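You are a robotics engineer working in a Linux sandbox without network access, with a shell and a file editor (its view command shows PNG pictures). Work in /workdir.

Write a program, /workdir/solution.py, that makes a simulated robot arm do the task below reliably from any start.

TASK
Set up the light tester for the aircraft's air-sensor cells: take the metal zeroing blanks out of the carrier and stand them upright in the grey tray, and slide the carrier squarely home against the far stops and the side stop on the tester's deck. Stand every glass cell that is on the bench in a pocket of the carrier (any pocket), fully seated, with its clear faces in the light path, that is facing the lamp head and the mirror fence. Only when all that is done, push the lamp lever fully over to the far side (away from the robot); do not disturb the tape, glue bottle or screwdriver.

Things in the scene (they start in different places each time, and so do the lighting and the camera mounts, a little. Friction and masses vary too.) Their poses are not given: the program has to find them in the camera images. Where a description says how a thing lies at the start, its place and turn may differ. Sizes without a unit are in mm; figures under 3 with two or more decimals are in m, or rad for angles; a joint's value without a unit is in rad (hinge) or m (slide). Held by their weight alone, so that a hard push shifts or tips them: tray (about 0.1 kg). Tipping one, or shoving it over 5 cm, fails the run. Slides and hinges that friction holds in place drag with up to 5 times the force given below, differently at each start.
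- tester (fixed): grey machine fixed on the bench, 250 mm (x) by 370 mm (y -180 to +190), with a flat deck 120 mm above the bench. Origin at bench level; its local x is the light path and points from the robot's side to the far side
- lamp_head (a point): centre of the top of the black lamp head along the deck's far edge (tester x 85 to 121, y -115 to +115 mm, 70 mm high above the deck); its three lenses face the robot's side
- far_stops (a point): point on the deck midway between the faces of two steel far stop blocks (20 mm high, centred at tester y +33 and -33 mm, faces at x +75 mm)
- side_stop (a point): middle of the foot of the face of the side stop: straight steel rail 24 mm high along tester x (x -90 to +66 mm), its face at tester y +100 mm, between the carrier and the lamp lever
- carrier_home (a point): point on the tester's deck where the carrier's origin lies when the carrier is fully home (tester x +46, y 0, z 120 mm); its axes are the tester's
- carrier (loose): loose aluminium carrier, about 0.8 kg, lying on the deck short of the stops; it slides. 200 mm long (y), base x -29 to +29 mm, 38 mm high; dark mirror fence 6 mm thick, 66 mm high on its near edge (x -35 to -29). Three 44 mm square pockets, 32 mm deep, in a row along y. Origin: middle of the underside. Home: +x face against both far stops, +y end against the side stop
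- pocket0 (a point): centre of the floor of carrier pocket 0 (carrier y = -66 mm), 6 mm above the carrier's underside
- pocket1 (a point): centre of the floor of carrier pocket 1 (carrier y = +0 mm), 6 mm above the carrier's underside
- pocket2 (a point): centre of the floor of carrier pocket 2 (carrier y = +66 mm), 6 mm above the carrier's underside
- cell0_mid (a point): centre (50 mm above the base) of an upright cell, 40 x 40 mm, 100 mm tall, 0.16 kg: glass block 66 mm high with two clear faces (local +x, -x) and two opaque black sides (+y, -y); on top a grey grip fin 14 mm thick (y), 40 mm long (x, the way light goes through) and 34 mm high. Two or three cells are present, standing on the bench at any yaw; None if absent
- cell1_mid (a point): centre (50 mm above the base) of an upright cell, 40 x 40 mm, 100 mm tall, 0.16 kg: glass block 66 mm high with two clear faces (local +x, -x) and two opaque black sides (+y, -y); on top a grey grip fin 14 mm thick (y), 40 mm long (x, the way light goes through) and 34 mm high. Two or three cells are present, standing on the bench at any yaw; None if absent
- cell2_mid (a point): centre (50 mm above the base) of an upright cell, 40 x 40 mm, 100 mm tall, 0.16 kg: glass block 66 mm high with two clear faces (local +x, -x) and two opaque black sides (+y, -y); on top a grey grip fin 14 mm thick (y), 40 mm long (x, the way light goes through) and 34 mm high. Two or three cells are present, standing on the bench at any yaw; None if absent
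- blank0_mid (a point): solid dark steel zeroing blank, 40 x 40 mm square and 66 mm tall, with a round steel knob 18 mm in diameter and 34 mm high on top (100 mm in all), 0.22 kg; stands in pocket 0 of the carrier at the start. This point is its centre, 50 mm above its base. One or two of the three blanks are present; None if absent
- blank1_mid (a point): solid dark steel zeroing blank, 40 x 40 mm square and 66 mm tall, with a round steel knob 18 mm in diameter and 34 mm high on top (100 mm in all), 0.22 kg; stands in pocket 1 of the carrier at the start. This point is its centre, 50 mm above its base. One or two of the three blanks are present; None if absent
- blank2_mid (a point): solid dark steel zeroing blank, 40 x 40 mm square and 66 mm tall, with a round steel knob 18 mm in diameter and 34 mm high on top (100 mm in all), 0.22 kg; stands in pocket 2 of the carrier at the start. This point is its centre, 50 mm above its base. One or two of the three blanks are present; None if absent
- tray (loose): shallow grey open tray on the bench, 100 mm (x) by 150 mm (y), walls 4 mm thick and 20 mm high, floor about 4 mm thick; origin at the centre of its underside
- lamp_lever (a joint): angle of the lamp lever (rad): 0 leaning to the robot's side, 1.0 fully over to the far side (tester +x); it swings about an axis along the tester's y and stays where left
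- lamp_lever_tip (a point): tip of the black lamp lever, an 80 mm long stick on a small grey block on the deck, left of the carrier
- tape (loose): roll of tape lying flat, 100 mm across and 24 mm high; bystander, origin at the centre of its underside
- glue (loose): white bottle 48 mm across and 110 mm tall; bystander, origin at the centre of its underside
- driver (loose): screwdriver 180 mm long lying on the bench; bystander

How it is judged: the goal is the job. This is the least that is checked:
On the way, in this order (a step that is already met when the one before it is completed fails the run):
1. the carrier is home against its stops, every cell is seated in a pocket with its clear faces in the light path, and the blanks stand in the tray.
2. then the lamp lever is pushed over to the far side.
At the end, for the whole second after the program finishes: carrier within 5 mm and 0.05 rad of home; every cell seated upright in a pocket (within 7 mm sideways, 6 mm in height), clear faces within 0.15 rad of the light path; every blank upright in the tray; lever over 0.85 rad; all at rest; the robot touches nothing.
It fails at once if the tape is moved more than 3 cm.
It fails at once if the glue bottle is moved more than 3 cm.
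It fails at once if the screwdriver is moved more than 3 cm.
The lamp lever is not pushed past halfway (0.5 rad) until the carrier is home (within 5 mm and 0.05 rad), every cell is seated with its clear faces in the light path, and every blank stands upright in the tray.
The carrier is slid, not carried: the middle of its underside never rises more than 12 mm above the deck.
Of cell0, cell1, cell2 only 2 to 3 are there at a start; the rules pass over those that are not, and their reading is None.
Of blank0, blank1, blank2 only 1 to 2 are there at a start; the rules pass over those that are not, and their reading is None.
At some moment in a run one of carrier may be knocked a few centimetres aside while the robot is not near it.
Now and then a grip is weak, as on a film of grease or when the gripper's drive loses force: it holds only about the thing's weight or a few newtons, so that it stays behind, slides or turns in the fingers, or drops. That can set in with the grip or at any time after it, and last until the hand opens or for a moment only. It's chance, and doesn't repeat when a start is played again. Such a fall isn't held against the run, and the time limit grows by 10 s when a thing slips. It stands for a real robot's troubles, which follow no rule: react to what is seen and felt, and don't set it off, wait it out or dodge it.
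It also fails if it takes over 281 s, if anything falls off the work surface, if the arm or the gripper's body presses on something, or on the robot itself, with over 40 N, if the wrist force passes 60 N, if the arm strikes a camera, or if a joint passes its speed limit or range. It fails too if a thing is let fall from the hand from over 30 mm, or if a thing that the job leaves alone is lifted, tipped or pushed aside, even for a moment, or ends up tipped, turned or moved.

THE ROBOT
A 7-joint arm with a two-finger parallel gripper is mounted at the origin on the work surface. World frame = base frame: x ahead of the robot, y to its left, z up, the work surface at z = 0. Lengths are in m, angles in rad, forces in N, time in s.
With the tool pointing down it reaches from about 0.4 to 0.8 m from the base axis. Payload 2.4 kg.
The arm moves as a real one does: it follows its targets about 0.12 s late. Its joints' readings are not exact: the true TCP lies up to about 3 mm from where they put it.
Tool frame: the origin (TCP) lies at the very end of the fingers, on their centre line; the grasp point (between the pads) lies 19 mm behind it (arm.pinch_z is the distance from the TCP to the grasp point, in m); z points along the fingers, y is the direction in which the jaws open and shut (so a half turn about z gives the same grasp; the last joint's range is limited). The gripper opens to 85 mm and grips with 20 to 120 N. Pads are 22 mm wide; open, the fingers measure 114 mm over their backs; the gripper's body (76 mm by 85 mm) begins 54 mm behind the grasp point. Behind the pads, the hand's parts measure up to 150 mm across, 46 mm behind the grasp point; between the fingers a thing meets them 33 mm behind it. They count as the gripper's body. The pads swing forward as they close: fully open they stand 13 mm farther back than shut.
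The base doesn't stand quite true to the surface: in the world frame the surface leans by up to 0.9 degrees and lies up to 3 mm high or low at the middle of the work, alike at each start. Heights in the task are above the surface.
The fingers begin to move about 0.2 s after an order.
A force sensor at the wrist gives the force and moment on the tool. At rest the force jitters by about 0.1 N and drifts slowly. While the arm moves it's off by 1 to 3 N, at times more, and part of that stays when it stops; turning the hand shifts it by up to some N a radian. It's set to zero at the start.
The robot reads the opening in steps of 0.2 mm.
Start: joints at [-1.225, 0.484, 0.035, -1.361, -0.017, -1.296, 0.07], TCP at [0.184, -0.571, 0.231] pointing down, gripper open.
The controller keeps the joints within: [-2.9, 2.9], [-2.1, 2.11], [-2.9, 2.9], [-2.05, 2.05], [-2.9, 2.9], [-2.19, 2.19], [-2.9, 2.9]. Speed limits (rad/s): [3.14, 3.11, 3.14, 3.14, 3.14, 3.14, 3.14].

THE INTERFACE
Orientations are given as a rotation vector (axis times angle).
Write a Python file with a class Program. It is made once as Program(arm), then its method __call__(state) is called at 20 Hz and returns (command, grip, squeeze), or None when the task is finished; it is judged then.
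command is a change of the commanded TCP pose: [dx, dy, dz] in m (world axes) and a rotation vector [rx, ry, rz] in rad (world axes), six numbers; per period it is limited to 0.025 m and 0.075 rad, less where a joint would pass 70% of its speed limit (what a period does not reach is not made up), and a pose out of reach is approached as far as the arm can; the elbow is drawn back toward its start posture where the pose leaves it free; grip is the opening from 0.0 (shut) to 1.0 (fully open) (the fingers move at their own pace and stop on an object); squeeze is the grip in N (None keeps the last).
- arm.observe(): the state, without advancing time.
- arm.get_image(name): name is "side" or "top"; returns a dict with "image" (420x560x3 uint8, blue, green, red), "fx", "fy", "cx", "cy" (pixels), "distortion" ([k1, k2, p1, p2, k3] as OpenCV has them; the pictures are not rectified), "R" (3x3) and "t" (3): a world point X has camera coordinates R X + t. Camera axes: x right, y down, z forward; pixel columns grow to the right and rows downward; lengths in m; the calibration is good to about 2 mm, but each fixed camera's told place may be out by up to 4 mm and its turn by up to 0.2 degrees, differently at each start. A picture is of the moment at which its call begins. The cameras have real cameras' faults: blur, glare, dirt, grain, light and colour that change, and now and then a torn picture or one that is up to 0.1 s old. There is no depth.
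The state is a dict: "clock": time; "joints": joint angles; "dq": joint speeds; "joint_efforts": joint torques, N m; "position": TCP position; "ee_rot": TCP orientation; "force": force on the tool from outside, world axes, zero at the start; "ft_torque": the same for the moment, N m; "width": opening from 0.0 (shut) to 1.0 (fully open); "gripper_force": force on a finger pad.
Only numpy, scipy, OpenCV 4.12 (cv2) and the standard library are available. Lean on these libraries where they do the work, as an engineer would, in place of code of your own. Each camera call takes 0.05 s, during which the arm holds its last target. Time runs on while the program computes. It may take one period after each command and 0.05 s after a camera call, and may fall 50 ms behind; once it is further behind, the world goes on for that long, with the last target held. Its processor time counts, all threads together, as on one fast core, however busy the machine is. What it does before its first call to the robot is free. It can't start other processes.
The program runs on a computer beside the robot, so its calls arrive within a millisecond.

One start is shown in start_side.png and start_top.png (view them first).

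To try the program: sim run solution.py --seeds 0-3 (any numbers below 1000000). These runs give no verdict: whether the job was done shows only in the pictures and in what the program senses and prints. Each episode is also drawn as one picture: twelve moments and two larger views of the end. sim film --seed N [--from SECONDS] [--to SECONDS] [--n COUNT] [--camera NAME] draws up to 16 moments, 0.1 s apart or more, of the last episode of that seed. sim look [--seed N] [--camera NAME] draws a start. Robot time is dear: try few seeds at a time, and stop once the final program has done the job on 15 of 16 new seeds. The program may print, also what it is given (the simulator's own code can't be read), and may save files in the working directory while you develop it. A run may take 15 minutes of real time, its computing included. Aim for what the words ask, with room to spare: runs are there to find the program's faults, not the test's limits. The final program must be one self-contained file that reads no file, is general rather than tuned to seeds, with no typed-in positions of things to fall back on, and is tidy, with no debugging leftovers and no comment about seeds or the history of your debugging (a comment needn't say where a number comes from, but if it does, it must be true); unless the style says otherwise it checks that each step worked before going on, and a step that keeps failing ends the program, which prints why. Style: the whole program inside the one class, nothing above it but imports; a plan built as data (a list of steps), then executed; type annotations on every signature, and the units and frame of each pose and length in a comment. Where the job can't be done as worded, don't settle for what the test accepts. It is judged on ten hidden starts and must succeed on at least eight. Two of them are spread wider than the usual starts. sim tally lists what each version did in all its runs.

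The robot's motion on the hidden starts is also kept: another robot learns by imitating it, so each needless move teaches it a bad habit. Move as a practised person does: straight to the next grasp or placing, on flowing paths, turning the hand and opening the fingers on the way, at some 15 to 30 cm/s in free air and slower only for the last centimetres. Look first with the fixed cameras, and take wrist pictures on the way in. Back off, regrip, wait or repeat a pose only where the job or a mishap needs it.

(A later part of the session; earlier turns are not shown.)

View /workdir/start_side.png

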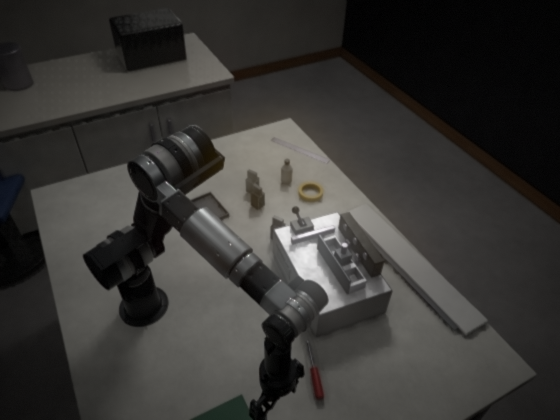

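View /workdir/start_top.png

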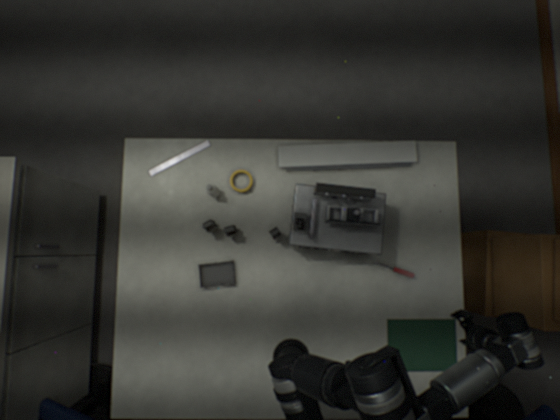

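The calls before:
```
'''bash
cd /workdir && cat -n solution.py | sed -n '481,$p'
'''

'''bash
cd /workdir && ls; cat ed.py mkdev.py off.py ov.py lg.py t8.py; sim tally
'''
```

```text
   481	        fx, fy, fz, mx, my, _ = loaded - (yield from average())
   482	        lever = self.SENSOR + below
   483	        return self.turned(np.array((-my - lever * fx, mx - lever * fy)) / max(fz, 1), -self.target[3])
   484	
   485	    def put_down(self, spot: np.ndarray, ground: float, symmetry: float) -> Motion:
   486	        """Carries the held thing to `spot` and stands it on the height `ground` (m). The yaw may
   487	        differ from the spot's by steps of `symmetry` (rad)."""
   488	        down = self.at(spot, (0, 0), ground + self.HOLD, self.nearest_yaw(spot[2], self.target[3], symmetry))
   489	        yield from self.travel(down + (self.SAG + .005) * self.UP, self.TRAVEL)
   490	        yield from self.lower(down[2])
   491	
   492	    def lower(self, height: float) -> Motion:
   493	        """Lowers the held thing until it stands, which should be with the TCP at `height` (m)."""
   494	        legs = [(self.at_height(height + .004), self.CAREFUL if self.slid else .07, 0),
   495	                (self.at_height(height - .012), self.TOUCH, 0)]
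   496	        if not (yield from self.move(legs, self.landed())):
   497	            print(f"The {self.held} was set down without the ground being felt.")
   498	
   499	    def grasp(self, thing: Thing, look: bool = False) -> Motion:
   500	        """Shuts the fingers on a thing and checks by their gap that it is between them."""
   501	        self.opening, self.lost, self.origin = 0., thing, thing
   502	        yield
   503	        if look:
   504	            self.see_carrier()
   505	        yield from self.pause(2 if look else 4)
   506	        for _ in range(20):
   507	            before = self.gap()
   508	            yield
   509	            if abs(self.gap() - before) < .0003 and self.state["gripper_force"] > 2:
   510	                break
   511	        expected = self.BODY if thing.lying else self.HANDLE[thing.kind]
   512	        if abs(self.gap() - expected) > .004:
   513	            raise self.Mishap(f"the fingers shut to {self.gap() * 1000:.0f} mm, not on the {thing.kind}")
   514	        thing.gripped = True
   515	        self.held, self.lost, self.slid = thing.kind, None, False
   516	
   517	    def release(self, look: bool = False) -> Motion:
   518	        """Opens the fingers just clear of the thing they hold."""
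   519	        clear = self.gap() + .008
   520	        self.opening, self.squeeze, self.held = clear + .014, self.SQUEEZE, None
   521	        yield
   522	        if look:
   523	            self.see_carrier()
   524	        for _ in range(20):
   525	            if self.gap() > clear:
   526	                return
   527	            yield
   528	        raise self.Mishap("the fingers do not open")
   529	
   530	    # ------------------------------------------------------------------ motion
   531	
   532	    def route(self, goal: np.ndarray) -> list[Leg]:
   533	        """Legs from the commanded pose, clear over whatever stands between, to above `goal`."""
   534	        hang = self.HOLD if self.held else 0.
   535	        low, high = self.OVER_BENCH + hang, self.OVER_TESTER + hang
   536	        line = np.linspace(self.target, goal, 60)
   537	        heights = {0: max(low, self.target[2]), 59: max(low, goal[2])}
   538	        over = np.flatnonzero(self.near_tester(line[:, :2], .06))
   539	        if len(over):
   540	            heights.update({i: max(high, heights.get(i, 0)) for i in over[[0, -1]]})
   541	        # Bow out round the robot's base where the straight line would pass too close to it.
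   542	        radius = np.linalg.norm(line[:, :2], axis=1)
   543	        inner = int(np.argmin(radius))
   544	        if radius[inner] < min(self.INNER_REACH, radius[0] - .01, radius[-1] - .01):
   545	            line[inner, :2] *= self.INNER_REACH / radius[inner]
   546	            heights[inner] = high
   547	        legs = []
   548	        for index, height in sorted(heights.items()):
   549	            line[index, 2] = height
   550	            legs.append((line[index], self.TRAVEL, .03 if height >= high and index in (0, 59) else .045))
   551	        return legs
   552	
   553	    def travel(self, goal: np.ndarray, last_speed: float = NEAR, watch: Callable[[], bool] | None = None) -> Motion:
   554	        """Goes up, over and down to `goal`, setting the fingers on the way and slowing to
   555	        `last_speed` at the end. Returns True if `watch` cut it short."""
   556	        legs = self.route(goal)
   557	        if legs[-1][0][2] > goal[2] + .05:
   558	            legs.append((goal + .025 * self.UP, self.TRAVEL, 0))
   559	        legs.append((goal, last_speed, 0))
   560	        clear = min(self.target[2] + .035, legs[0][0][2] - .01)
   561	        self.mark_force()
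   562	        bumped = self.bumped(20.)
   563	
   564	        def guard() -> bool:
   565	            if self.next_opening is not None and self.target[2] > clear:
   566	                self.opening, self.next_opening = self.next_opening, None
   567	            if bumped():
   568	                self.target = self.pose()
   569	                raise self.Mishap("the hand ran into something")
   570	            return watch is not None and watch()
   571	
   572	        return (yield from self.move(legs, guard, brake=False))
   573	
   574	    def move(self, legs: list[Leg], guard: Callable[[], bool] | None = None, brake: bool = True) -> Motion:
   575	        """Follows the legs in one flowing motion; returns True if `guard` stopped it.
   576	        With `brake`, the arm is then held where it is, not where it was last sent."""
   577	        for pose in self.trajectory(legs):
   578	            if self.held and self.gap() < .007:
   579	                self.lost = self.Thing(self.held, self.pose()[[0, 1, 3]] - (*self.shift, 0))
   580	                self.held = None
   581	                raise self.Mishap(f"the {self.lost.kind} slipped out of the fingers")
   582	            self.slid |= self.held is not None and self.state["gripper_force"] < .8 * self.SQUEEZE
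   583	            if guard is not None and guard():
   584	                if brake:
   585	                    self.target[:3] = self.pose()[:3]
   586	                return True
   587	            self.target = pose
   588	            yield
   589	        return False
   590	
   591	    def trajectory(self, legs: list[Leg]) -> np.ndarray:
   592	        """One pose per period along the legs, with round corners and bounded acceleration."""
   593	        scale = np.array((1, 1, 1, .22, .3))  # m per unit: makes turning count as distance
   594	        knots, kept = [self.target * scale], []
   595	        for pose, speed, radius in legs:
   596	            if np.linalg.norm(pose * scale - knots[-1]) > 2e-4:
   597	                knots.append(pose * scale)
   598	                kept.append((speed, radius))
   599	        if not kept:
   600	            return np.empty((0, 5))
   601	        spans = np.diff(knots, axis=0)
   602	        lengths = np.linalg.norm(spans, axis=1)
   603	        path, limits = [knots[0][None]], [np.zeros(1)]
   604	        for i, (speed, radius) in enumerate(kept):
   605	            last = i == len(kept) - 1
   606	            cut = 0. if last else min(radius, lengths[i] / 2, lengths[i + 1] / 2)
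   607	            corner = knots[i + 1]
   608	            entry = corner - spans[i] / lengths[i] * cut
   609	            distance = np.linalg.norm(entry - path[-1][-1])
   610	            pieces = [np.linspace(path[-1][-1], entry, int(distance / .001) + 3)[1:]] if distance > 1e-6 else []
   611	            if cut:
   612	                u = np.linspace(0, 1, int(cut / .0005) + 3)[1:, None]
   613	                leave = corner + spans[i + 1] / lengths[i + 1] * cut
   614	                pieces.append((1 - u) ** 2 * entry + 2 * u * (1 - u) * corner + u ** 2 * leave)
   615	            path += pieces
   616	            limits += [np.full(len(piece), speed) for piece in pieces]
   617	        points, limit = np.concatenate(path), np.concatenate(limits)
   618	        steps = np.diff(points, axis=0)
   619	        ds = np.linalg.norm(steps, axis=1)
   620	        bend = np.linalg.norm(np.diff(steps / ds[:, None], axis=0), axis=1) / ds[1:]
   621	        square = limit ** 2
   622	        square[1:-1] = np.minimum(np.minimum(square[1:-1], square[2:]), self.ACCELERATION / (bend + 1e-6))
   623	        square[-1] = 0
   624	        ramp = 2 * self.ACCELERATION * np.r_[0, np.cumsum(ds)]
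   625	        square = np.minimum.accumulate(square - ramp) + ramp
   626	        square = np.minimum.accumulate((square + ramp)[::-1])[::-1] - ramp
   627	        speeds = np.sqrt(np.maximum(square, 1e-8))
   628	        times = np.r_[0, np.cumsum(2 * ds / (speeds[1:] + speeds[:-1]))]
   629	        ticks = np.linspace(0, times[-1], int(np.ceil(times[-1] / self.PERIOD)) + 1)[1:]
   630	        return np.column_stack([np.interp(ticks, times, column) for column in points.T]) / scale
   631	
   632	    def press(self, direction: np.ndarray, reach: float) -> Motion:
   633	        """Creeps along `direction` (bench x, y) until it is firmly resisted. Returns the pose at
   634	        the contact, or None if there was none within `reach` (m)."""
   635	        def met() -> bool:
   636	            return bool((self.free_force - self.state["force"])[:2] @ direction > self.FIRM)
   637	
   638	        goal = self.target + np.r_[direction * reach, 0, 0, 0]
   639	        if not (yield from self.move([(goal, .02, 0)], met)):
   640	            return None
   641	        contact = self.target.copy()
   642	        self.target[:2] -= direction * .0005
   643	        yield from self.pause(2)
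   644	        return contact
   645	
   646	    def pause(self, periods: int) -> Motion:
   647	        for _ in range(periods):
   648	            yield
   649	
   650	    def mark_force(self) -> None:
   651	        """Takes the latest wrist forces as the baseline for feeling contacts."""
   652	        self.free_force = np.median(self.forces, axis=0)
   653	
   654	    def bumped(self, force: float) -> Callable[[], bool]:
   655	        """A test for the wrist force being `force` (N) off the baseline."""
   656	        return lambda: bool(np.linalg.norm(self.state["force"] - self.free_force) > force)
   657	
   658	    def landed(self) -> Callable[[], bool]:
   659	        """A test for something bearing the hand up, from now on."""
   660	        limit = np.percentile(self.forces, 35, axis=0)[2] + 4.
   661	        return lambda: bool(self.state["force"][2] > limit)
   662	
   663	    # ------------------------------------------------------------------ senses and geometry
   664	
   665	    def pose(self) -> np.ndarray:
   666	        """The measured pose."""
   667	        level = self.BENCH_LEAN.inv()
   668	        yaw, pitch, _ = (level * Rotation.from_rotvec(self.state["ee_rot"])).as_euler("ZYX")
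   669	        yaw = self.nearest_yaw(yaw, self.target[3], 2 * np.pi)
   670	        return np.r_[level.apply(self.state["position"] - self.BENCH_ORIGIN), yaw, pitch]
   671	
   672	    def gap(self) -> float:
   673	        """Measured gap between the pads, m."""
   674	        return self.state["width"] * self.JAW_SPAN
   675	
   676	    def at(self, spot: np.ndarray, offset: Sequence[float], height: float, yaw: float) -> np.ndarray:
   677	        """The pose at `offset` (x, y in m, frame of `spot`) and `height` (m)."""
   678	        return np.r_[self.place(spot, offset) + self.shift, height, yaw, 0]
   679	
   680	    def at_height(self, height: float) -> np.ndarray:
   681	        """The commanded pose, moved straight up or down to `height` (m)."""
   682	        return np.r_[self.target[:2], height, self.target[3:]]
   683	
   684	    def near_tester(self, points: np.ndarray, margin: float) -> np.ndarray:
   685	        """Whether points (..., 2; bench frame) are within `margin` (m) of the tester's footprint."""
   686	        local = self.turned(points - self.tester[:2], -self.tester[2])
   687	        return (abs(local - (0, .005)) < np.array((.125, .185)) + margin).all(-1)
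   688	
   689	    @staticmethod
   690	    def turned(points: Any, yaw: float) -> np.ndarray:
   691	        """Points (..., 2) turned about z."""
   692	        c, s = np.cos(yaw), np.sin(yaw)
   693	        return np.asarray(points) @ np.array(((c, s), (-s, c)))
   694	
   695	    def place(self, spot: np.ndarray, points: Any) -> np.ndarray:
   696	        """Points (..., 2 or 3) in m, from the frame of `spot` to the bench frame."""
   697	        points = np.array(points, float)
   698	        points[..., :2] = self.turned(points[..., :2], spot[2]) + spot[:2]
   699	        return points
   700	
   701	    def relative(self, frame: np.ndarray, spot: np.ndarray) -> np.ndarray:
   702	        """`spot` in the frame of another spot."""
   703	        return np.r_[self.turned(spot[:2] - frame[:2], -frame[2]), spot[2] - frame[2]]
   704	
   705	    @staticmethod
   706	    def nearest_yaw(yaw: float, wanted: float, symmetry: float) -> float:
   707	        """The yaw nearest to `wanted` among those that differ from `yaw` by steps of `symmetry`."""
   708	        return yaw + symmetry * round((wanted - yaw) / symmetry)
   709	
   710	    # ------------------------------------------------------------------ finding things
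   711	
   712	    def survey(self) -> None:
   713	        """Finds the tester, the carrier and its blanks, the tray and the cells."""
   714	        top, side = self.look("top", 6), self.look("side", 2)
   715	        score, spot = self.scan(top, self.TESTER[2:], [(.55, -.25), (.55, .1)], 55,
   716	                                np.arange(-.66, .67, .06), floor=.1)[0]
   717	        if score < .15:
   718	            raise self.Mishap("the tester is not to be seen")
   719	        spot = self.scan(top, self.TESTER[2:], [spot[:2]], 5, spot[2] + np.arange(-2, 3) * .02, floor=.1)[0][1]
   720	        fits = [self.fit(top, self.TESTER, spot + (0, dy, 0)) for dy in (-.007, 0, .007)]
   721	        top.tester = self.tester = max(fits, key=lambda fit: fit.explained).spot
   722	        parts = self.TESTER[[5, 6, 4, 3, 2, 7]]  # from far to near, seen from the side
   723	        spot = self.scan(side, parts, [self.tester[:2]], 6, [self.tester[2]], floor=.02)[0][1]
   724	        side.tester = self.tester_from_side = np.r_[self.fit(side, parts, spot).spot[:2], self.tester[2]]
   725	        score, spot = self.scan(top, self.TRAY, [(.5, y) for y in (-.4, 0, .4)], 60,
   726	                                np.arange(-np.pi / 2, np.pi / 2, .13))[0]
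   727	        if score < .4:
   728	            raise self.Mishap("the tray is not to be seen")
   729	        self.tray = self.fit(top, self.TRAY, spot).spot
   730	        self.loose = [self.Thing("cell", spot) for spot in self.find_cells(top, side)[::-1]]
   731	        self.find_blanks(top)
   732	        self.first_view = top
   733	
   734	    def carrier_model(self, pockets: Sequence[str | None]) -> np.ndarray:
< truncated lines 255-418 >
...  898	    def find_cells(self, top: View, side: View) -> list[np.ndarray]:
   899	        """Spots of the two or three cells on the bench."""
   900	        yaws = np.arange(12) * np.pi / 12
   901	        tiles = [(x, y) for x in np.arange(.28, .81, .13) for y in np.arange(-.6, .66, .13)
   902	                 if .25 < np.hypot(x, y) < .9]
   903	        sites = []
   904	        for _, spot in self.scan(top, self.CELL, tiles, 17, yaws, count=30, apart=.04):
   905	            in_tray = abs(self.relative(self.tray, spot)[:2]) < (.065, .09)
   906	            if not self.near_tester(spot[:2], .025) and not in_tray.all():
   907	                sites.append(spot)
   908	        suns = [self.turned((.75, 0), angle) for angle in np.arange(16) * np.pi / 8]
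   909	        sun = max(suns, key=lambda s: sum(
   910	            self.fit(top, self.CELL, spot, s, self.TESTER[[0, 5, 7]], rounds=0, margin=18).explained for spot in sites[:2]))
   911	        self.sun = self.fit(top, self.CELL, sites[0], sun, self.TESTER[[0, 5, 7]], margin=22).sun
   912	
   913	        rated = []
   914	        for site in sites[:7]:
   915	            for match, spot in self.scan(top, self.cell_model, [site[:2]], 8, yaws, count=3,
   916	                                         apart=.006, sun=self.sun):
   917	                fit = self.fit(top, self.cell_model(spot[2]), spot, self.sun, self.TESTER[[0, 5, 7]], rounds=6, margin=3)
   918	                rated.append((match + fit.likeness, fit))
   919	        rated.sort(key=lambda entry: -entry[0])
   920	        distinct = []
   921	        for score, fit in rated:
   922	            if all(np.hypot(*(fit.spot - other[1])[:2]) > .06 for other in distinct):
   923	                # From the side a cell stands up, unlike a shadow, and is not shaped like the bottle.
   924	                upright = self.scan(side, self.CELL, [fit.spot[:2]], 2, [fit.spot[2]])[0][0]
   925	                bottle = self.scan(side, self.BOTTLE, [fit.spot[:2]], 7, [0.])[0][0]
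   926	                distinct.append((score, fit.spot, upright, bottle))
   927	        self.rated = distinct
   928	        distinct = [(s + np.clip(2 * (u - .3), 0, .4) * (u > b) - .5 * (b > max(u, .45)), p) for s, p, u, b in distinct]
   929	        distinct.sort(key=lambda entry: -entry[0])
   930	        return [spot for rank, (score, spot) in enumerate(distinct[:3]) if rank < 2 or score > 2.33]
   931	
   932	    # ------------------------------------------------------------------ matching box models
   933	
   934	    def look(self, camera: str, frames: int) -> View:
   935	        """Takes pictures and averages them, which evens out grain and flicker."""
   936	        shots = [self.arm.get_image(camera) for _ in range(frames)]
   937	        shot = shots[0]
   938	        lens = np.array(((shot["fx"], 0, shot["cx"]), (0, shot["fy"], shot["cy"]), (0, 0, 1)))
   939	        # The darkest colour channel is the least troubled by glare and hot pixels.
   940	        grey = np.minimum.reduce(cv2.split(sum(s["image"].astype(np.float32) for s in shots) / frames))
   941	        if camera not in self.lenses:
   942	            self.lenses[camera] = cv2.initUndistortRectifyMap(
   943	                lens, shot["distortion"], None, lens, grey.shape[::-1], cv2.CV_32FC1)
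   944	        grey = np.maximum(cv2.remap(grey, *self.lenses[camera], cv2.INTER_CUBIC), 0)
   945	        extrinsic = np.c_[shot["R"] @ self.BENCH_LEAN.as_matrix(), shot["R"] @ self.BENCH_ORIGIN + shot["t"]]
   946	        return self.View(grey, lens @ extrinsic, self.detail(np.log(grey + 10)),
   947	                         self.tester if camera == "top" else self.tester_from_side)
   948	
   949	    @staticmethod
   950	    def slopes(image: np.ndarray) -> np.ndarray:
   951	        return np.dstack([cv2.Sobel(image, -1, dx, 1 - dx, scale=1 / 8) for dx in (1, 0)])
   952	
   953	    @staticmethod
   954	    def curvature(image: np.ndarray) -> np.ndarray:
   955	        return cv2.Laplacian(cv2.GaussianBlur(image, (0, 0), .65), -1)
   956	
   957	    def detail(self, image: np.ndarray) -> np.ndarray:
   958	        """Slopes and curvature, compressed so that faint edges count beside strong ones."""
   959	        image = cv2.GaussianBlur(image, (0, 0), .5)
   960	        raw = np.dstack((self.slopes(image), 2 * self.curvature(image)))
   961	        return raw / np.sqrt(np.sqrt(np.einsum("ijk,ijk->ij", raw, raw)) + .03)[..., None]
   962	
   963	    @staticmethod
   964	    def project(view: View, points: np.ndarray) -> np.ndarray:
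   965	        """Pixels of points (..., 3) given in the bench frame, m."""
   966	        image = points @ view.matrix[:, :3].T + view.matrix[:, 3]
   967	        return image[..., :2] / image[..., 2:]
   968	
   969	    def corners(self, boxes: np.ndarray, spot: np.ndarray) -> np.ndarray:
   970	        """Corners (box, 8, 3) of a model standing at `spot`, bench frame, m."""
   971	        return self.place(spot, boxes[:, 2 * np.arange(3) + self.CORNERS] / 1000)
   972	
   973	    def window(self, view: View, boxes: np.ndarray, spot: np.ndarray, margin: int) -> np.ndarray:
   974	        """Left, top, right and bottom of the pixels around a model."""
   975	        pixels = self.project(view, self.corners(boxes, spot)).reshape(-1, 2)
   976	        return np.r_[pixels.min(0) - margin, pixels.max(0) + margin + 1].astype(int)
   977	
   978	    @staticmethod
   979	    def winding(quads: np.ndarray) -> np.ndarray:
   980	        """Negative for the quadrilaterals (..., 4, 2) that face the camera."""
   981	        a, b = quads[..., 2, :] - quads[..., 0, :], quads[..., 3, :] - quads[..., 1, :]
   982	        return a[..., 0] * b[..., 1] - a[..., 1] * b[..., 0]
   983	
   984	    def coverage(self, quads: np.ndarray, window: np.ndarray) -> np.ndarray:
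   985	        """The share of each pixel that each quadrilateral covers; smooth in the corners' places."""
   986	        edges = np.roll(quads, -1, 1) - quads
   987	        inward = edges[..., ::-1] * (-1, 1) * np.sign(self.winding(quads))[:, None, None]
   988	        inward /= np.linalg.norm(edges, axis=2, keepdims=True) + 1e-9
   989	        columns = inward[..., :1] * np.arange(window[0], window[2]) + .5 - (inward * quads).sum(2, keepdims=True)
   990	        rows = inward[..., 1:] * np.arange(window[1], window[3])
   991	        inside = np.clip(columns.astype(np.float32)[:, :, None] + rows.astype(np.float32)[..., None], 0, 1)
   992	        return np.maximum(inside[:, 0] + inside[:, 2] - 1, 0) * np.maximum(inside[:, 1] + inside[:, 3] - 1, 0)
   993	
   994	    def render(self, view: View, boxes: np.ndarray, spot: np.ndarray, window: np.ndarray,
   995	               sun: np.ndarray | None, scenery: np.ndarray = NOTHING) -> tuple[np.ndarray, ...]:
   996	        """Draws a model in front of `scenery` (boxes of the tester); later boxes hide earlier ones.
   997	        Returns each visible face's pixel coverage and usual shade, and the model's outline.
   998	        With a `sun`, the shadow on the ground counts as one more face."""
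   999	        ground = boxes[:, 4].min() / 1000
  1000	        corners = np.concatenate((self.corners(scenery, view.tester), self.corners(boxes, spot)))
  1001	        boxes = np.concatenate((scenery, boxes))
  1002	
  1003	        def in_window(quads: np.ndarray) -> np.ndarray:
  1004	            return ((quads.max(-2) > window[:2]) & (quads.min(-2) < window[2:])).all(-1)
  1005	
  1006	        quads = self.project(view, corners)[:, self.FACES]
  1007	        hollow = boxes[:, 8] > 0
  1008	        shown = ((self.winding(quads) < 0) ^ hollow[:, None]) & in_window(quads)
  1009	        shown[hollow, 0] = True
  1010	        layers = self.coverage(quads[shown], window)
  1011	        owner, face = np.nonzero(shown)
  1012	        shades = np.where(face == 5 * hollow[owner], boxes[owner, 6], boxes[owner, 7])
  1013	        bare = np.ones(layers.shape[1:], np.float32)
  1014	        for box in np.unique(owner)[::-1]:
  1015	            own = layers[np.searchsorted(owner, box):np.searchsorted(owner, box, "right")]
  1016	            if hollow[box]:
  1017	                own[1:] *= own[0]
  1018	                own[0] = 0
  1019	            covered = np.minimum(own.sum(0), 1)
  1020	            own *= bare
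  1021	            bare *= 1 - covered
  1022	        outline = layers[owner >= len(scenery)].sum(0)
  1023	        if sun is not None:
  1024	            quads = self.project(view, corners + (corners[..., 2:] - ground) * (*sun, -1))[:, self.FACES]
  1025	            shadow = self.coverage(quads[(self.winding(quads) < 0) & in_window(quads)], window).sum(0)
  1026	            layers, shades = np.concatenate((layers, [np.minimum(shadow, 1) * bare])), np.r_[shades, self.SHADOW]
  1027	        return layers, shades.astype(np.float32), outline
  1028	
  1029	    def scan(self, view: View, model: np.ndarray | Callable[[float], np.ndarray],
  1030	             centres: Iterable[Sequence[float]], reach: int, yaws: Sequence[float], count: int = 1,
  1031	             apart: float = .03, sun: np.ndarray | None = None,
  1032	             floor: float = .005) -> list[tuple[float, np.ndarray]]:
  1033	        """The best `count` (correlation, spot) of a model, at least `apart` (m) from each other and
  1034	        within `reach` pixels of the centres (bench x, y in m). `floor` discounts faint matches."""
  1035	        height, width = view.grey.shape
  1036	        found = [(0., np.zeros(3))]
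  1037	        for centre in centres:
  1038	            maps = []
  1039	            for yaw in yaws:
  1040	                boxes, spot = model(yaw) if callable(model) else model, np.r_[centre, yaw]
  1041	                window = self.window(view, boxes, spot, 3)
  1042	                left, top, right, bottom = window + (-reach, -reach, reach, reach)
  1043	                if left < 0 or top < 0 or right > width or bottom > height:
  1044	                    maps.append(np.zeros((2 * reach + 1,) * 2))
  1045	                    continue
  1046	                layers, shades, outline = self.render(view, boxes, spot, window, sun)
  1047	                mask = cv2.dilate(outline, np.ones((3, 3)))
  1048	                template = self.detail(np.log(1.1 + cv2.GaussianBlur(np.tensordot(shades, layers, 1), (0, 0), .9)))
  1049	                template *= mask[..., None] / np.sqrt(((template ** 2).sum(2) * mask).sum())
  1050	                patch = view.detail[top:bottom, left:right]
  1051	                energy = cv2.matchTemplate(np.einsum("ijk,ijk->ij", patch, patch), mask, cv2.TM_CCORR)
  1052	                maps.append(cv2.matchTemplate(patch, template, cv2.TM_CCORR) / np.sqrt(energy + floor * mask.sum()))
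  1053	            best, which = np.max(maps, axis=0), np.argmax(maps, axis=0)
  1054	            peaks = np.argwhere((best == maximum_filter(best, 3)) & (best > 0))
  1055	            level = (boxes[:, 4].min() + boxes[:, 5].max()) / 2000
  1056	            to_plane = np.linalg.inv(view.matrix @ np.array(((1, 0, 0), (0, 1, 0), (0, 0, level), (0, 0, 1))))
  1057	            origin = self.project(view, np.r_[centre, level]) - reach
  1058	            for row, column in peaks[np.argsort(-best[tuple(peaks.T)])[:count]]:
  1059	                point = to_plane @ np.r_[origin + (column, row), 1]
  1060	                found.append((float(best[row, column]), np.r_[point[:2] / point[2], yaws[which[row, column]]]))
  1061	        kept: list[tuple[float, np.ndarray]] = []
  1062	        for score, spot in sorted(found, key=lambda entry: -entry[0]):
  1063	            if len(kept) < count and (score or not kept) and all(
  1064	                    np.hypot(*(spot - other)[:2]) > apart for _, other in kept):
  1065	                kept.append((score, spot))
  1066	        return kept
  1067	
  1068	    def fit(self, view: View, boxes: np.ndarray, spot: np.ndarray, sun: np.ndarray | None = None,
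  1069	            scenery: np.ndarray = NOTHING, rounds: int = 8, margin: int = 5) -> Fit:
  1070	        """Refines a spot (and the sun, if given) until the rendered edges match the picture's.
  1071	        Each face's shade is solved for too, drawn lightly toward its usual one."""
  1072	        window = np.clip(self.window(view, boxes, spot, margin), 0, view.grey.shape[::-1] * 2)
  1073	        patch = view.grey[window[1]:window[3], window[0]:window[2]]
  1074	        blurs = [np.exp(-.5 * (np.subtract.outer(np.arange(n), np.arange(n)) / .9) ** 2) for n in patch.shape]
  1075	        down, across = [(b / b.sum(1, keepdims=True)).astype(np.float32) for b in blurs]
  1076	
  1077	        def edges(images: np.ndarray) -> np.ndarray:
  1078	            return np.hstack([np.diff(images, axis=axis).reshape(len(images), -1) for axis in (1, 2)])
  1079	
  1080	        seen = edges(patch[None])[0]
  1081	        unit = np.array((.001, .001, 1 / abs(boxes[:, :4]).max(), .02, .02))[:3 if sun is None else 5]
  1082	        start = spot if sun is None else np.r_[spot, sun]
  1083	
  1084	        def explain(step: np.ndarray) -> tuple[np.ndarray, np.ndarray, np.ndarray]:
  1085	            """Residuals, the fitted picture and the thing's outline at start + step units."""
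  1086	            values = start + step * unit
  1087	            light = None if sun is None else values[3:]
  1088	            layers, usual, outline = self.render(view, boxes, values[:3], window, light, scenery)
  1089	            soft = down @ layers @ across.T
  1090	            basis = edges(soft)
  1091	            pull = 3.001 * np.eye(len(usual)) - 3 * np.outer(usual, usual) / (usual @ usual)
  1092	            shades = np.linalg.solve(basis @ basis.T + pull, basis @ seen).astype(np.float32)
  1093	            residuals = np.r_[shades @ basis - seen, np.sqrt(shades @ pull @ shades)]
  1094	            return residuals, np.tensordot(shades, soft, 1), outline
  1095	
  1096	        step = np.zeros(len(unit))
  1097	        if rounds:
  1098	            step = least_squares(lambda s: explain(s - 30)[0], step + 30, diff_step=.01, x_scale=10., loss="linear",
  1099	                                 xtol=2e-3, ftol=1e-4, max_nfev=rounds).x - 30
  1100	        residuals, drawn, outline = explain(step)
  1101	        around = cv2.dilate(outline, np.ones((3, 3)))
  1102	        real, model = self.slopes(patch), self.slopes(drawn)
  1103	        coarse = 1 - (((real - model) ** 2).sum(2) * around).sum() / (((real ** 2).sum(2) * around).sum() + 1e-6)
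  1104	        real, model = self.curvature(patch), self.curvature(drawn)
  1105	        fine = (real * model * outline).sum() / np.sqrt((real ** 2 * outline).sum() * (model ** 2 * outline).sum() + 1e-6)
  1106	        values = start + step * unit
  1107	        return self.Fit(values[:3], None if sun is None else values[3:],
  1108	                        float(1 - residuals @ residuals / (seen @ seen + 1e-6)), float(coarse + fine))
```

```text
cap.py
data
dev.py
ed.py
edit.py
lg.py
logs
mkdev.py
mont.py
off.py
old
ov.py
pics
probe.py
r1.txt
solution.py
start_side.png
start_top.png
t1.py
t2.py
t3.py
t4.py
t5.py
t6.py
t7.py
t8.py
vis.py
vis2.py
x1.py
x2.py
z.py
s=open('solution.py').read()
def between(a,b,new):
    global s
    i=s.index(a); j=s.index(b,i); s=s[:i]+new+s[j:]
def rep(a,b):
    global s
    assert a in s,a
    s=s.replace(a,b)
def save(): open('solution.py','w').write(s)
import sys
s=open('solution.py').read().replace('class Program:','class Base:')
s+='''

import pickle, time, traceback
class Rec:
    def __init__(s, arm, o): s.arm, s.o = arm, o
    def get_image(s, n):
        d = s.arm.get_image(n); s.o.shots.append((s.o.state['clock'], n, d, list(s.o.pockets), s.o.homed)); return d
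    def observe(s): return s.arm.observe()
class Program(Base):
    def __init__(s, arm):
        s.shots = []; s.log = []; s.ev = []; super().__init__(Rec(arm, s)); s.name = '/workdir/logs/%d_%d.pkl' % (time.time() % 1e5, time.time_ns() // 1000 % 1000); s.dumped=0
    def say(s, *a): print('  %.1f' % s.state['clock'], *[np.round(x, 1) if isinstance(x, (float, np.ndarray)) else x for x in a])
    def __call__(s, st):
        try: r = super().__call__(st)
        except Exception: print(traceback.format_exc()); r = None
        s.log.append(dict(st, target=s.target.copy(), pose=s.pose(), opening=s.opening, held=s.held))
        if r is None or (np.linalg.norm(st['force']) > 35 and st['clock']>s.dumped+.3):
            pickle.dump((s.log, s.shots, dict(tester=s.tester, tray=s.tray, shift=s.shift,sun=s.sun,side=s.tester_from_side)), open(s.name, 'wb')); s.dumped=st['clock']
        if r is None: print('log', s.name)
        return r
    def survey(s):
        super().survey(); s.say('tester', s.tester * 1e3, s.pockets, 'cells', [(c * 1e3).round().tolist() for c in [t.spot for t in s.loose]], 'side-top', s.relative(s.tester,s.tester_from_side)[:2]*1e3)
    def knocked_to(s, views):
        r = super().knocked_to(views); h=[round(s.match(v, s.carrier_model(s.pockets), s.carrier),2) for v in views]
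        if r is not None or np.mean(h)<.35: s.say('look', h, None if r is None else s.relative(s.tester, r) * 1e3)
        return r
    def see_carrier(s):
        b=s.carrier; super().see_carrier()
        if s.carrier is not b: s.say('carrier', s.relative(s.tester, s.carrier) * 1e3)
    def slide_home(s, play, *a):
        r = yield from super().slide_home(play, *a); s.say('home felt', s.turned(r - s.carrier[:2], -s.tester[2]) * 1e3, 'prior', s.turned(s.shift, -s.tester[2]) * 1e3); return r
    def release(s, *a, **k):
        s.say('release', s.held, 'z', s.pose()[2] * 1e3, 'SLID' if s.slid else ''); yield from super().release(*a, **k)
'''+(open(sys.argv[1]).read() if len(sys.argv)>1 else '')
open('dev.py','w').write(s)
import os; os.environ['OPENBLAS_NUM_THREADS']='1'
import pickle,time,sys,numpy as np,glob
from multiprocessing import Pool
from solution import Program
class Arm:
    def __init__(s,i): s.d=pickle.load(open(f'data/s{i}.pkl','rb')); s.n=0
    def get_image(s,n): s.n+=1; return s.d[n][s.n%len(s.d[n])]
B=pickle.load(open('data/big.pkl','rb'))
N3={0,1,4,6,8,10,12,17,23,25,31,37,38,40,41,45,47}
def one(i):
    p=Program(Arm(i)); t=time.time(); p.survey(); t=time.time()-t
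    o='%2d %.1fs '%(i,t)
    if i<48:
        o+='dT%s dC%s dY%s '%tuple(((a-b)*1000).round().astype(int) for a,b in((p.tester,B[i][0]),(p.carrier,B[i][1]),(p.tray,B[i][3])))
        if tuple(int(y*1000) for y,k in zip(p.POCKETS,p.pockets) if k)!=B[i][2]: o+='BLANKS? '
        if len(p.cells)!=2+(i in N3): o+='COUNT? '
    return o+str(len(p.cells))+''.join(' |%.2f u%.2f b%.2f'%(r[0],*r[2:]) for r in p.rated[:4])
if __name__=='__main__': print('\n'.join(Pool(4).map(one,range(48))))
import os; os.environ['OPENBLAS_NUM_THREADS']='1'
import pickle,numpy as np,cv2,sys
from solution import Program
class Arm:
    def get_image(s,n): s.i+=1; return s.q[s.i%len(s.q)]
def mk(M):
    p=Program(Arm()); p.tester=M['tester']; p.sun=M.get('sun'); p.tray=M["tray"]; p.tester_from_side=M.get("side"); return p
def view(p,*d): p.arm.q=d; p.arm.i=-1; return p.look('top' if d[0]['fx']<400 else 'side',len(d))
def tile(p,v,centre,models,w=90,h=70,sc=6):
    u=(p.project(v,np.array(centre))-[w/2,h/2]).astype(int); u=np.maximum(u,0)
    a=cv2.resize(cv2.normalize(v.grey[u[1]:u[1]+h,u[0]:u[0]+w],None,0,255,cv2.NORM_MINMAX).astype('u1'),(w*sc,h*sc),interpolation=cv2.INTER_CUBIC); a=cv2.cvtColor(a,8)
    for b,sp,col in models:
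        q=p.project(v,p.corners(b,sp))[:,p.FACES[0]]
        cv2.polylines(a,list(np.ascontiguousarray((q-u+.5)*sc*16-8,'i4')),True,col,1,cv2.LINE_AA,4)
    return a
def grid(T,n,f):
    while len(T)%n: T.append(T[0]*0)
    cv2.imwrite(f,np.vstack([np.hstack(T[k:k+n]) for k in range(0,len(T),n)]))
if __name__=='__main__':
    L,S,M=pickle.load(open('logs/'+sys.argv[1]+'.pkl','rb')); p=mk(M); T=[]; print(M)
    for t,n,d,*_ in S:
        if t>float(sys.argv[2]):
            a=tile(p,view(p,d),p.place(p.tester,(.046,0,.17)),[],sc=5); cv2.putText(a,'%.1f'%t,(5,20),0,.7,(0,255,255),2); T.append(a)
    grid(T[:16],4,'pics/a.png')
import pickle,numpy as np,sys,glob
np.set_printoptions(precision=1,suppress=True,linewidth=200)
f=sorted(glob.glob('logs/*.pkl'))[-1] if sys.argv[1]=='-' else f'logs/{sys.argv[1]}.pkl'
L,S,M=pickle.load(open(f,'rb')); t=M['tester']; c,s_=np.cos(t[2]),np.sin(t[2]); R=np.array([[c,s_,0],[-s_,c,0],[0,0,1]])
for s in [s for s in L if float(sys.argv[2])<=s['clock']<=float(sys.argv[3])][::int(sys.argv[4]) if len(sys.argv)>4 else 1]:
    print('%.2f'%s['clock'],R@(s['pose'][:3]-[*t[:2],0])*1e3,'%.2f'%s['pose'][3],'err',R@(s['target']-s['pose'])[:3]*1e3,'F',R@s['force'],'T',(R@s['ft_torque']*100).round(),'w %.1f g %.1f'%(s['width']*85,s['gripper_force']),s['held'] or '')
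from ov import *
import glob,time
np.set_printoptions(precision=1,suppress=True)
T=[]
for f in sorted(glob.glob('logs/*.pkl')):
    L,S,M=pickle.load(open(f,'rb')); p=mk(M); print(f); S=S[8:]
    for a,b in zip(S,S[1:]):
        if a[1]!='top' or b[1]!='side' or a[0]<17: continue
        p.pockets=b[3]; o='%.1f %s'%(a[0],''.join((k or '-')[0] for k in b[3]))
        for d in (a,b):
            v=view(p,d[2]); m=p.carrier_model(p.pockets)
            t=time.time(); sc,sp=p.scan(v,m,[p.place(v.tester,(.02,-.02))],19,p.tester[2]+np.arange(-.36,.37,.06))[0]
            h=p.scan(v,m,[p.place(v.tester,p.HOME)],1,[p.tester[2]])[0][0]
            ft=p.fit_carrier(v,sp); f2=p.fit_carrier(v,np.r_[p.place(v.tester,p.HOME),p.tester[2]])
            o+=' | %.2f home %.2f %s %s %s'%(sc,h,(p.relative(v.tester,sp)*1e3).round(),p.relative(v.tester,ft)*1e3,(p.relative(v.tester,f2)*1e3).round())
            if '644' in f and a[0]>20: T.append(tile(p,v,p.place(v.tester,(.04,0,.17)),[(m,ft,(0,0,255))],100,80,4))
        print(o)
if T: grid(T,4,'pics/a.png')
version 1, cap.py: 2 runs, on seeds 0-1; peak wrist force 0 N, highest fall 0 mm, largest shift of a thing to be left alone 0 mm
version 2, cap.py: 46 runs, on seeds 2-47; peak wrist force 0 N, highest fall 0 mm, largest shift of a thing to be left alone 0 mm
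version 3, probe.py: 1 runs, on seeds 1; peak wrist force 35 N, highest fall 0 mm, largest shift of a thing to be left alone 0 mm
version 4, dev.py: 1 runs, on seeds 1; peak wrist force 40 N, highest fall 201 mm, largest shift of a thing to be left alone 0 mm
version 5, dev.py: 1 runs, on seeds 1; peak wrist force 22 N, highest fall 0 mm, largest shift of a thing to be left alone 0 mm
version 6, dev.py: 4 runs, on seeds 0-3; peak wrist force 22 N, highest fall 0 mm, largest shift of a thing to be left alone 0 mm
version 7, dev.py: 4 runs, on seeds 0-3; peak wrist force 21 N, highest fall 0 mm, largest shift of a thing to be left alone 0 mm
version 8, dev.py: 8 runs, on seeds 4-11; peak wrist force 20 N, highest fall 0 mm, largest shift of a thing to be left alone 0 mm
The program as it stands hasn't run.
```

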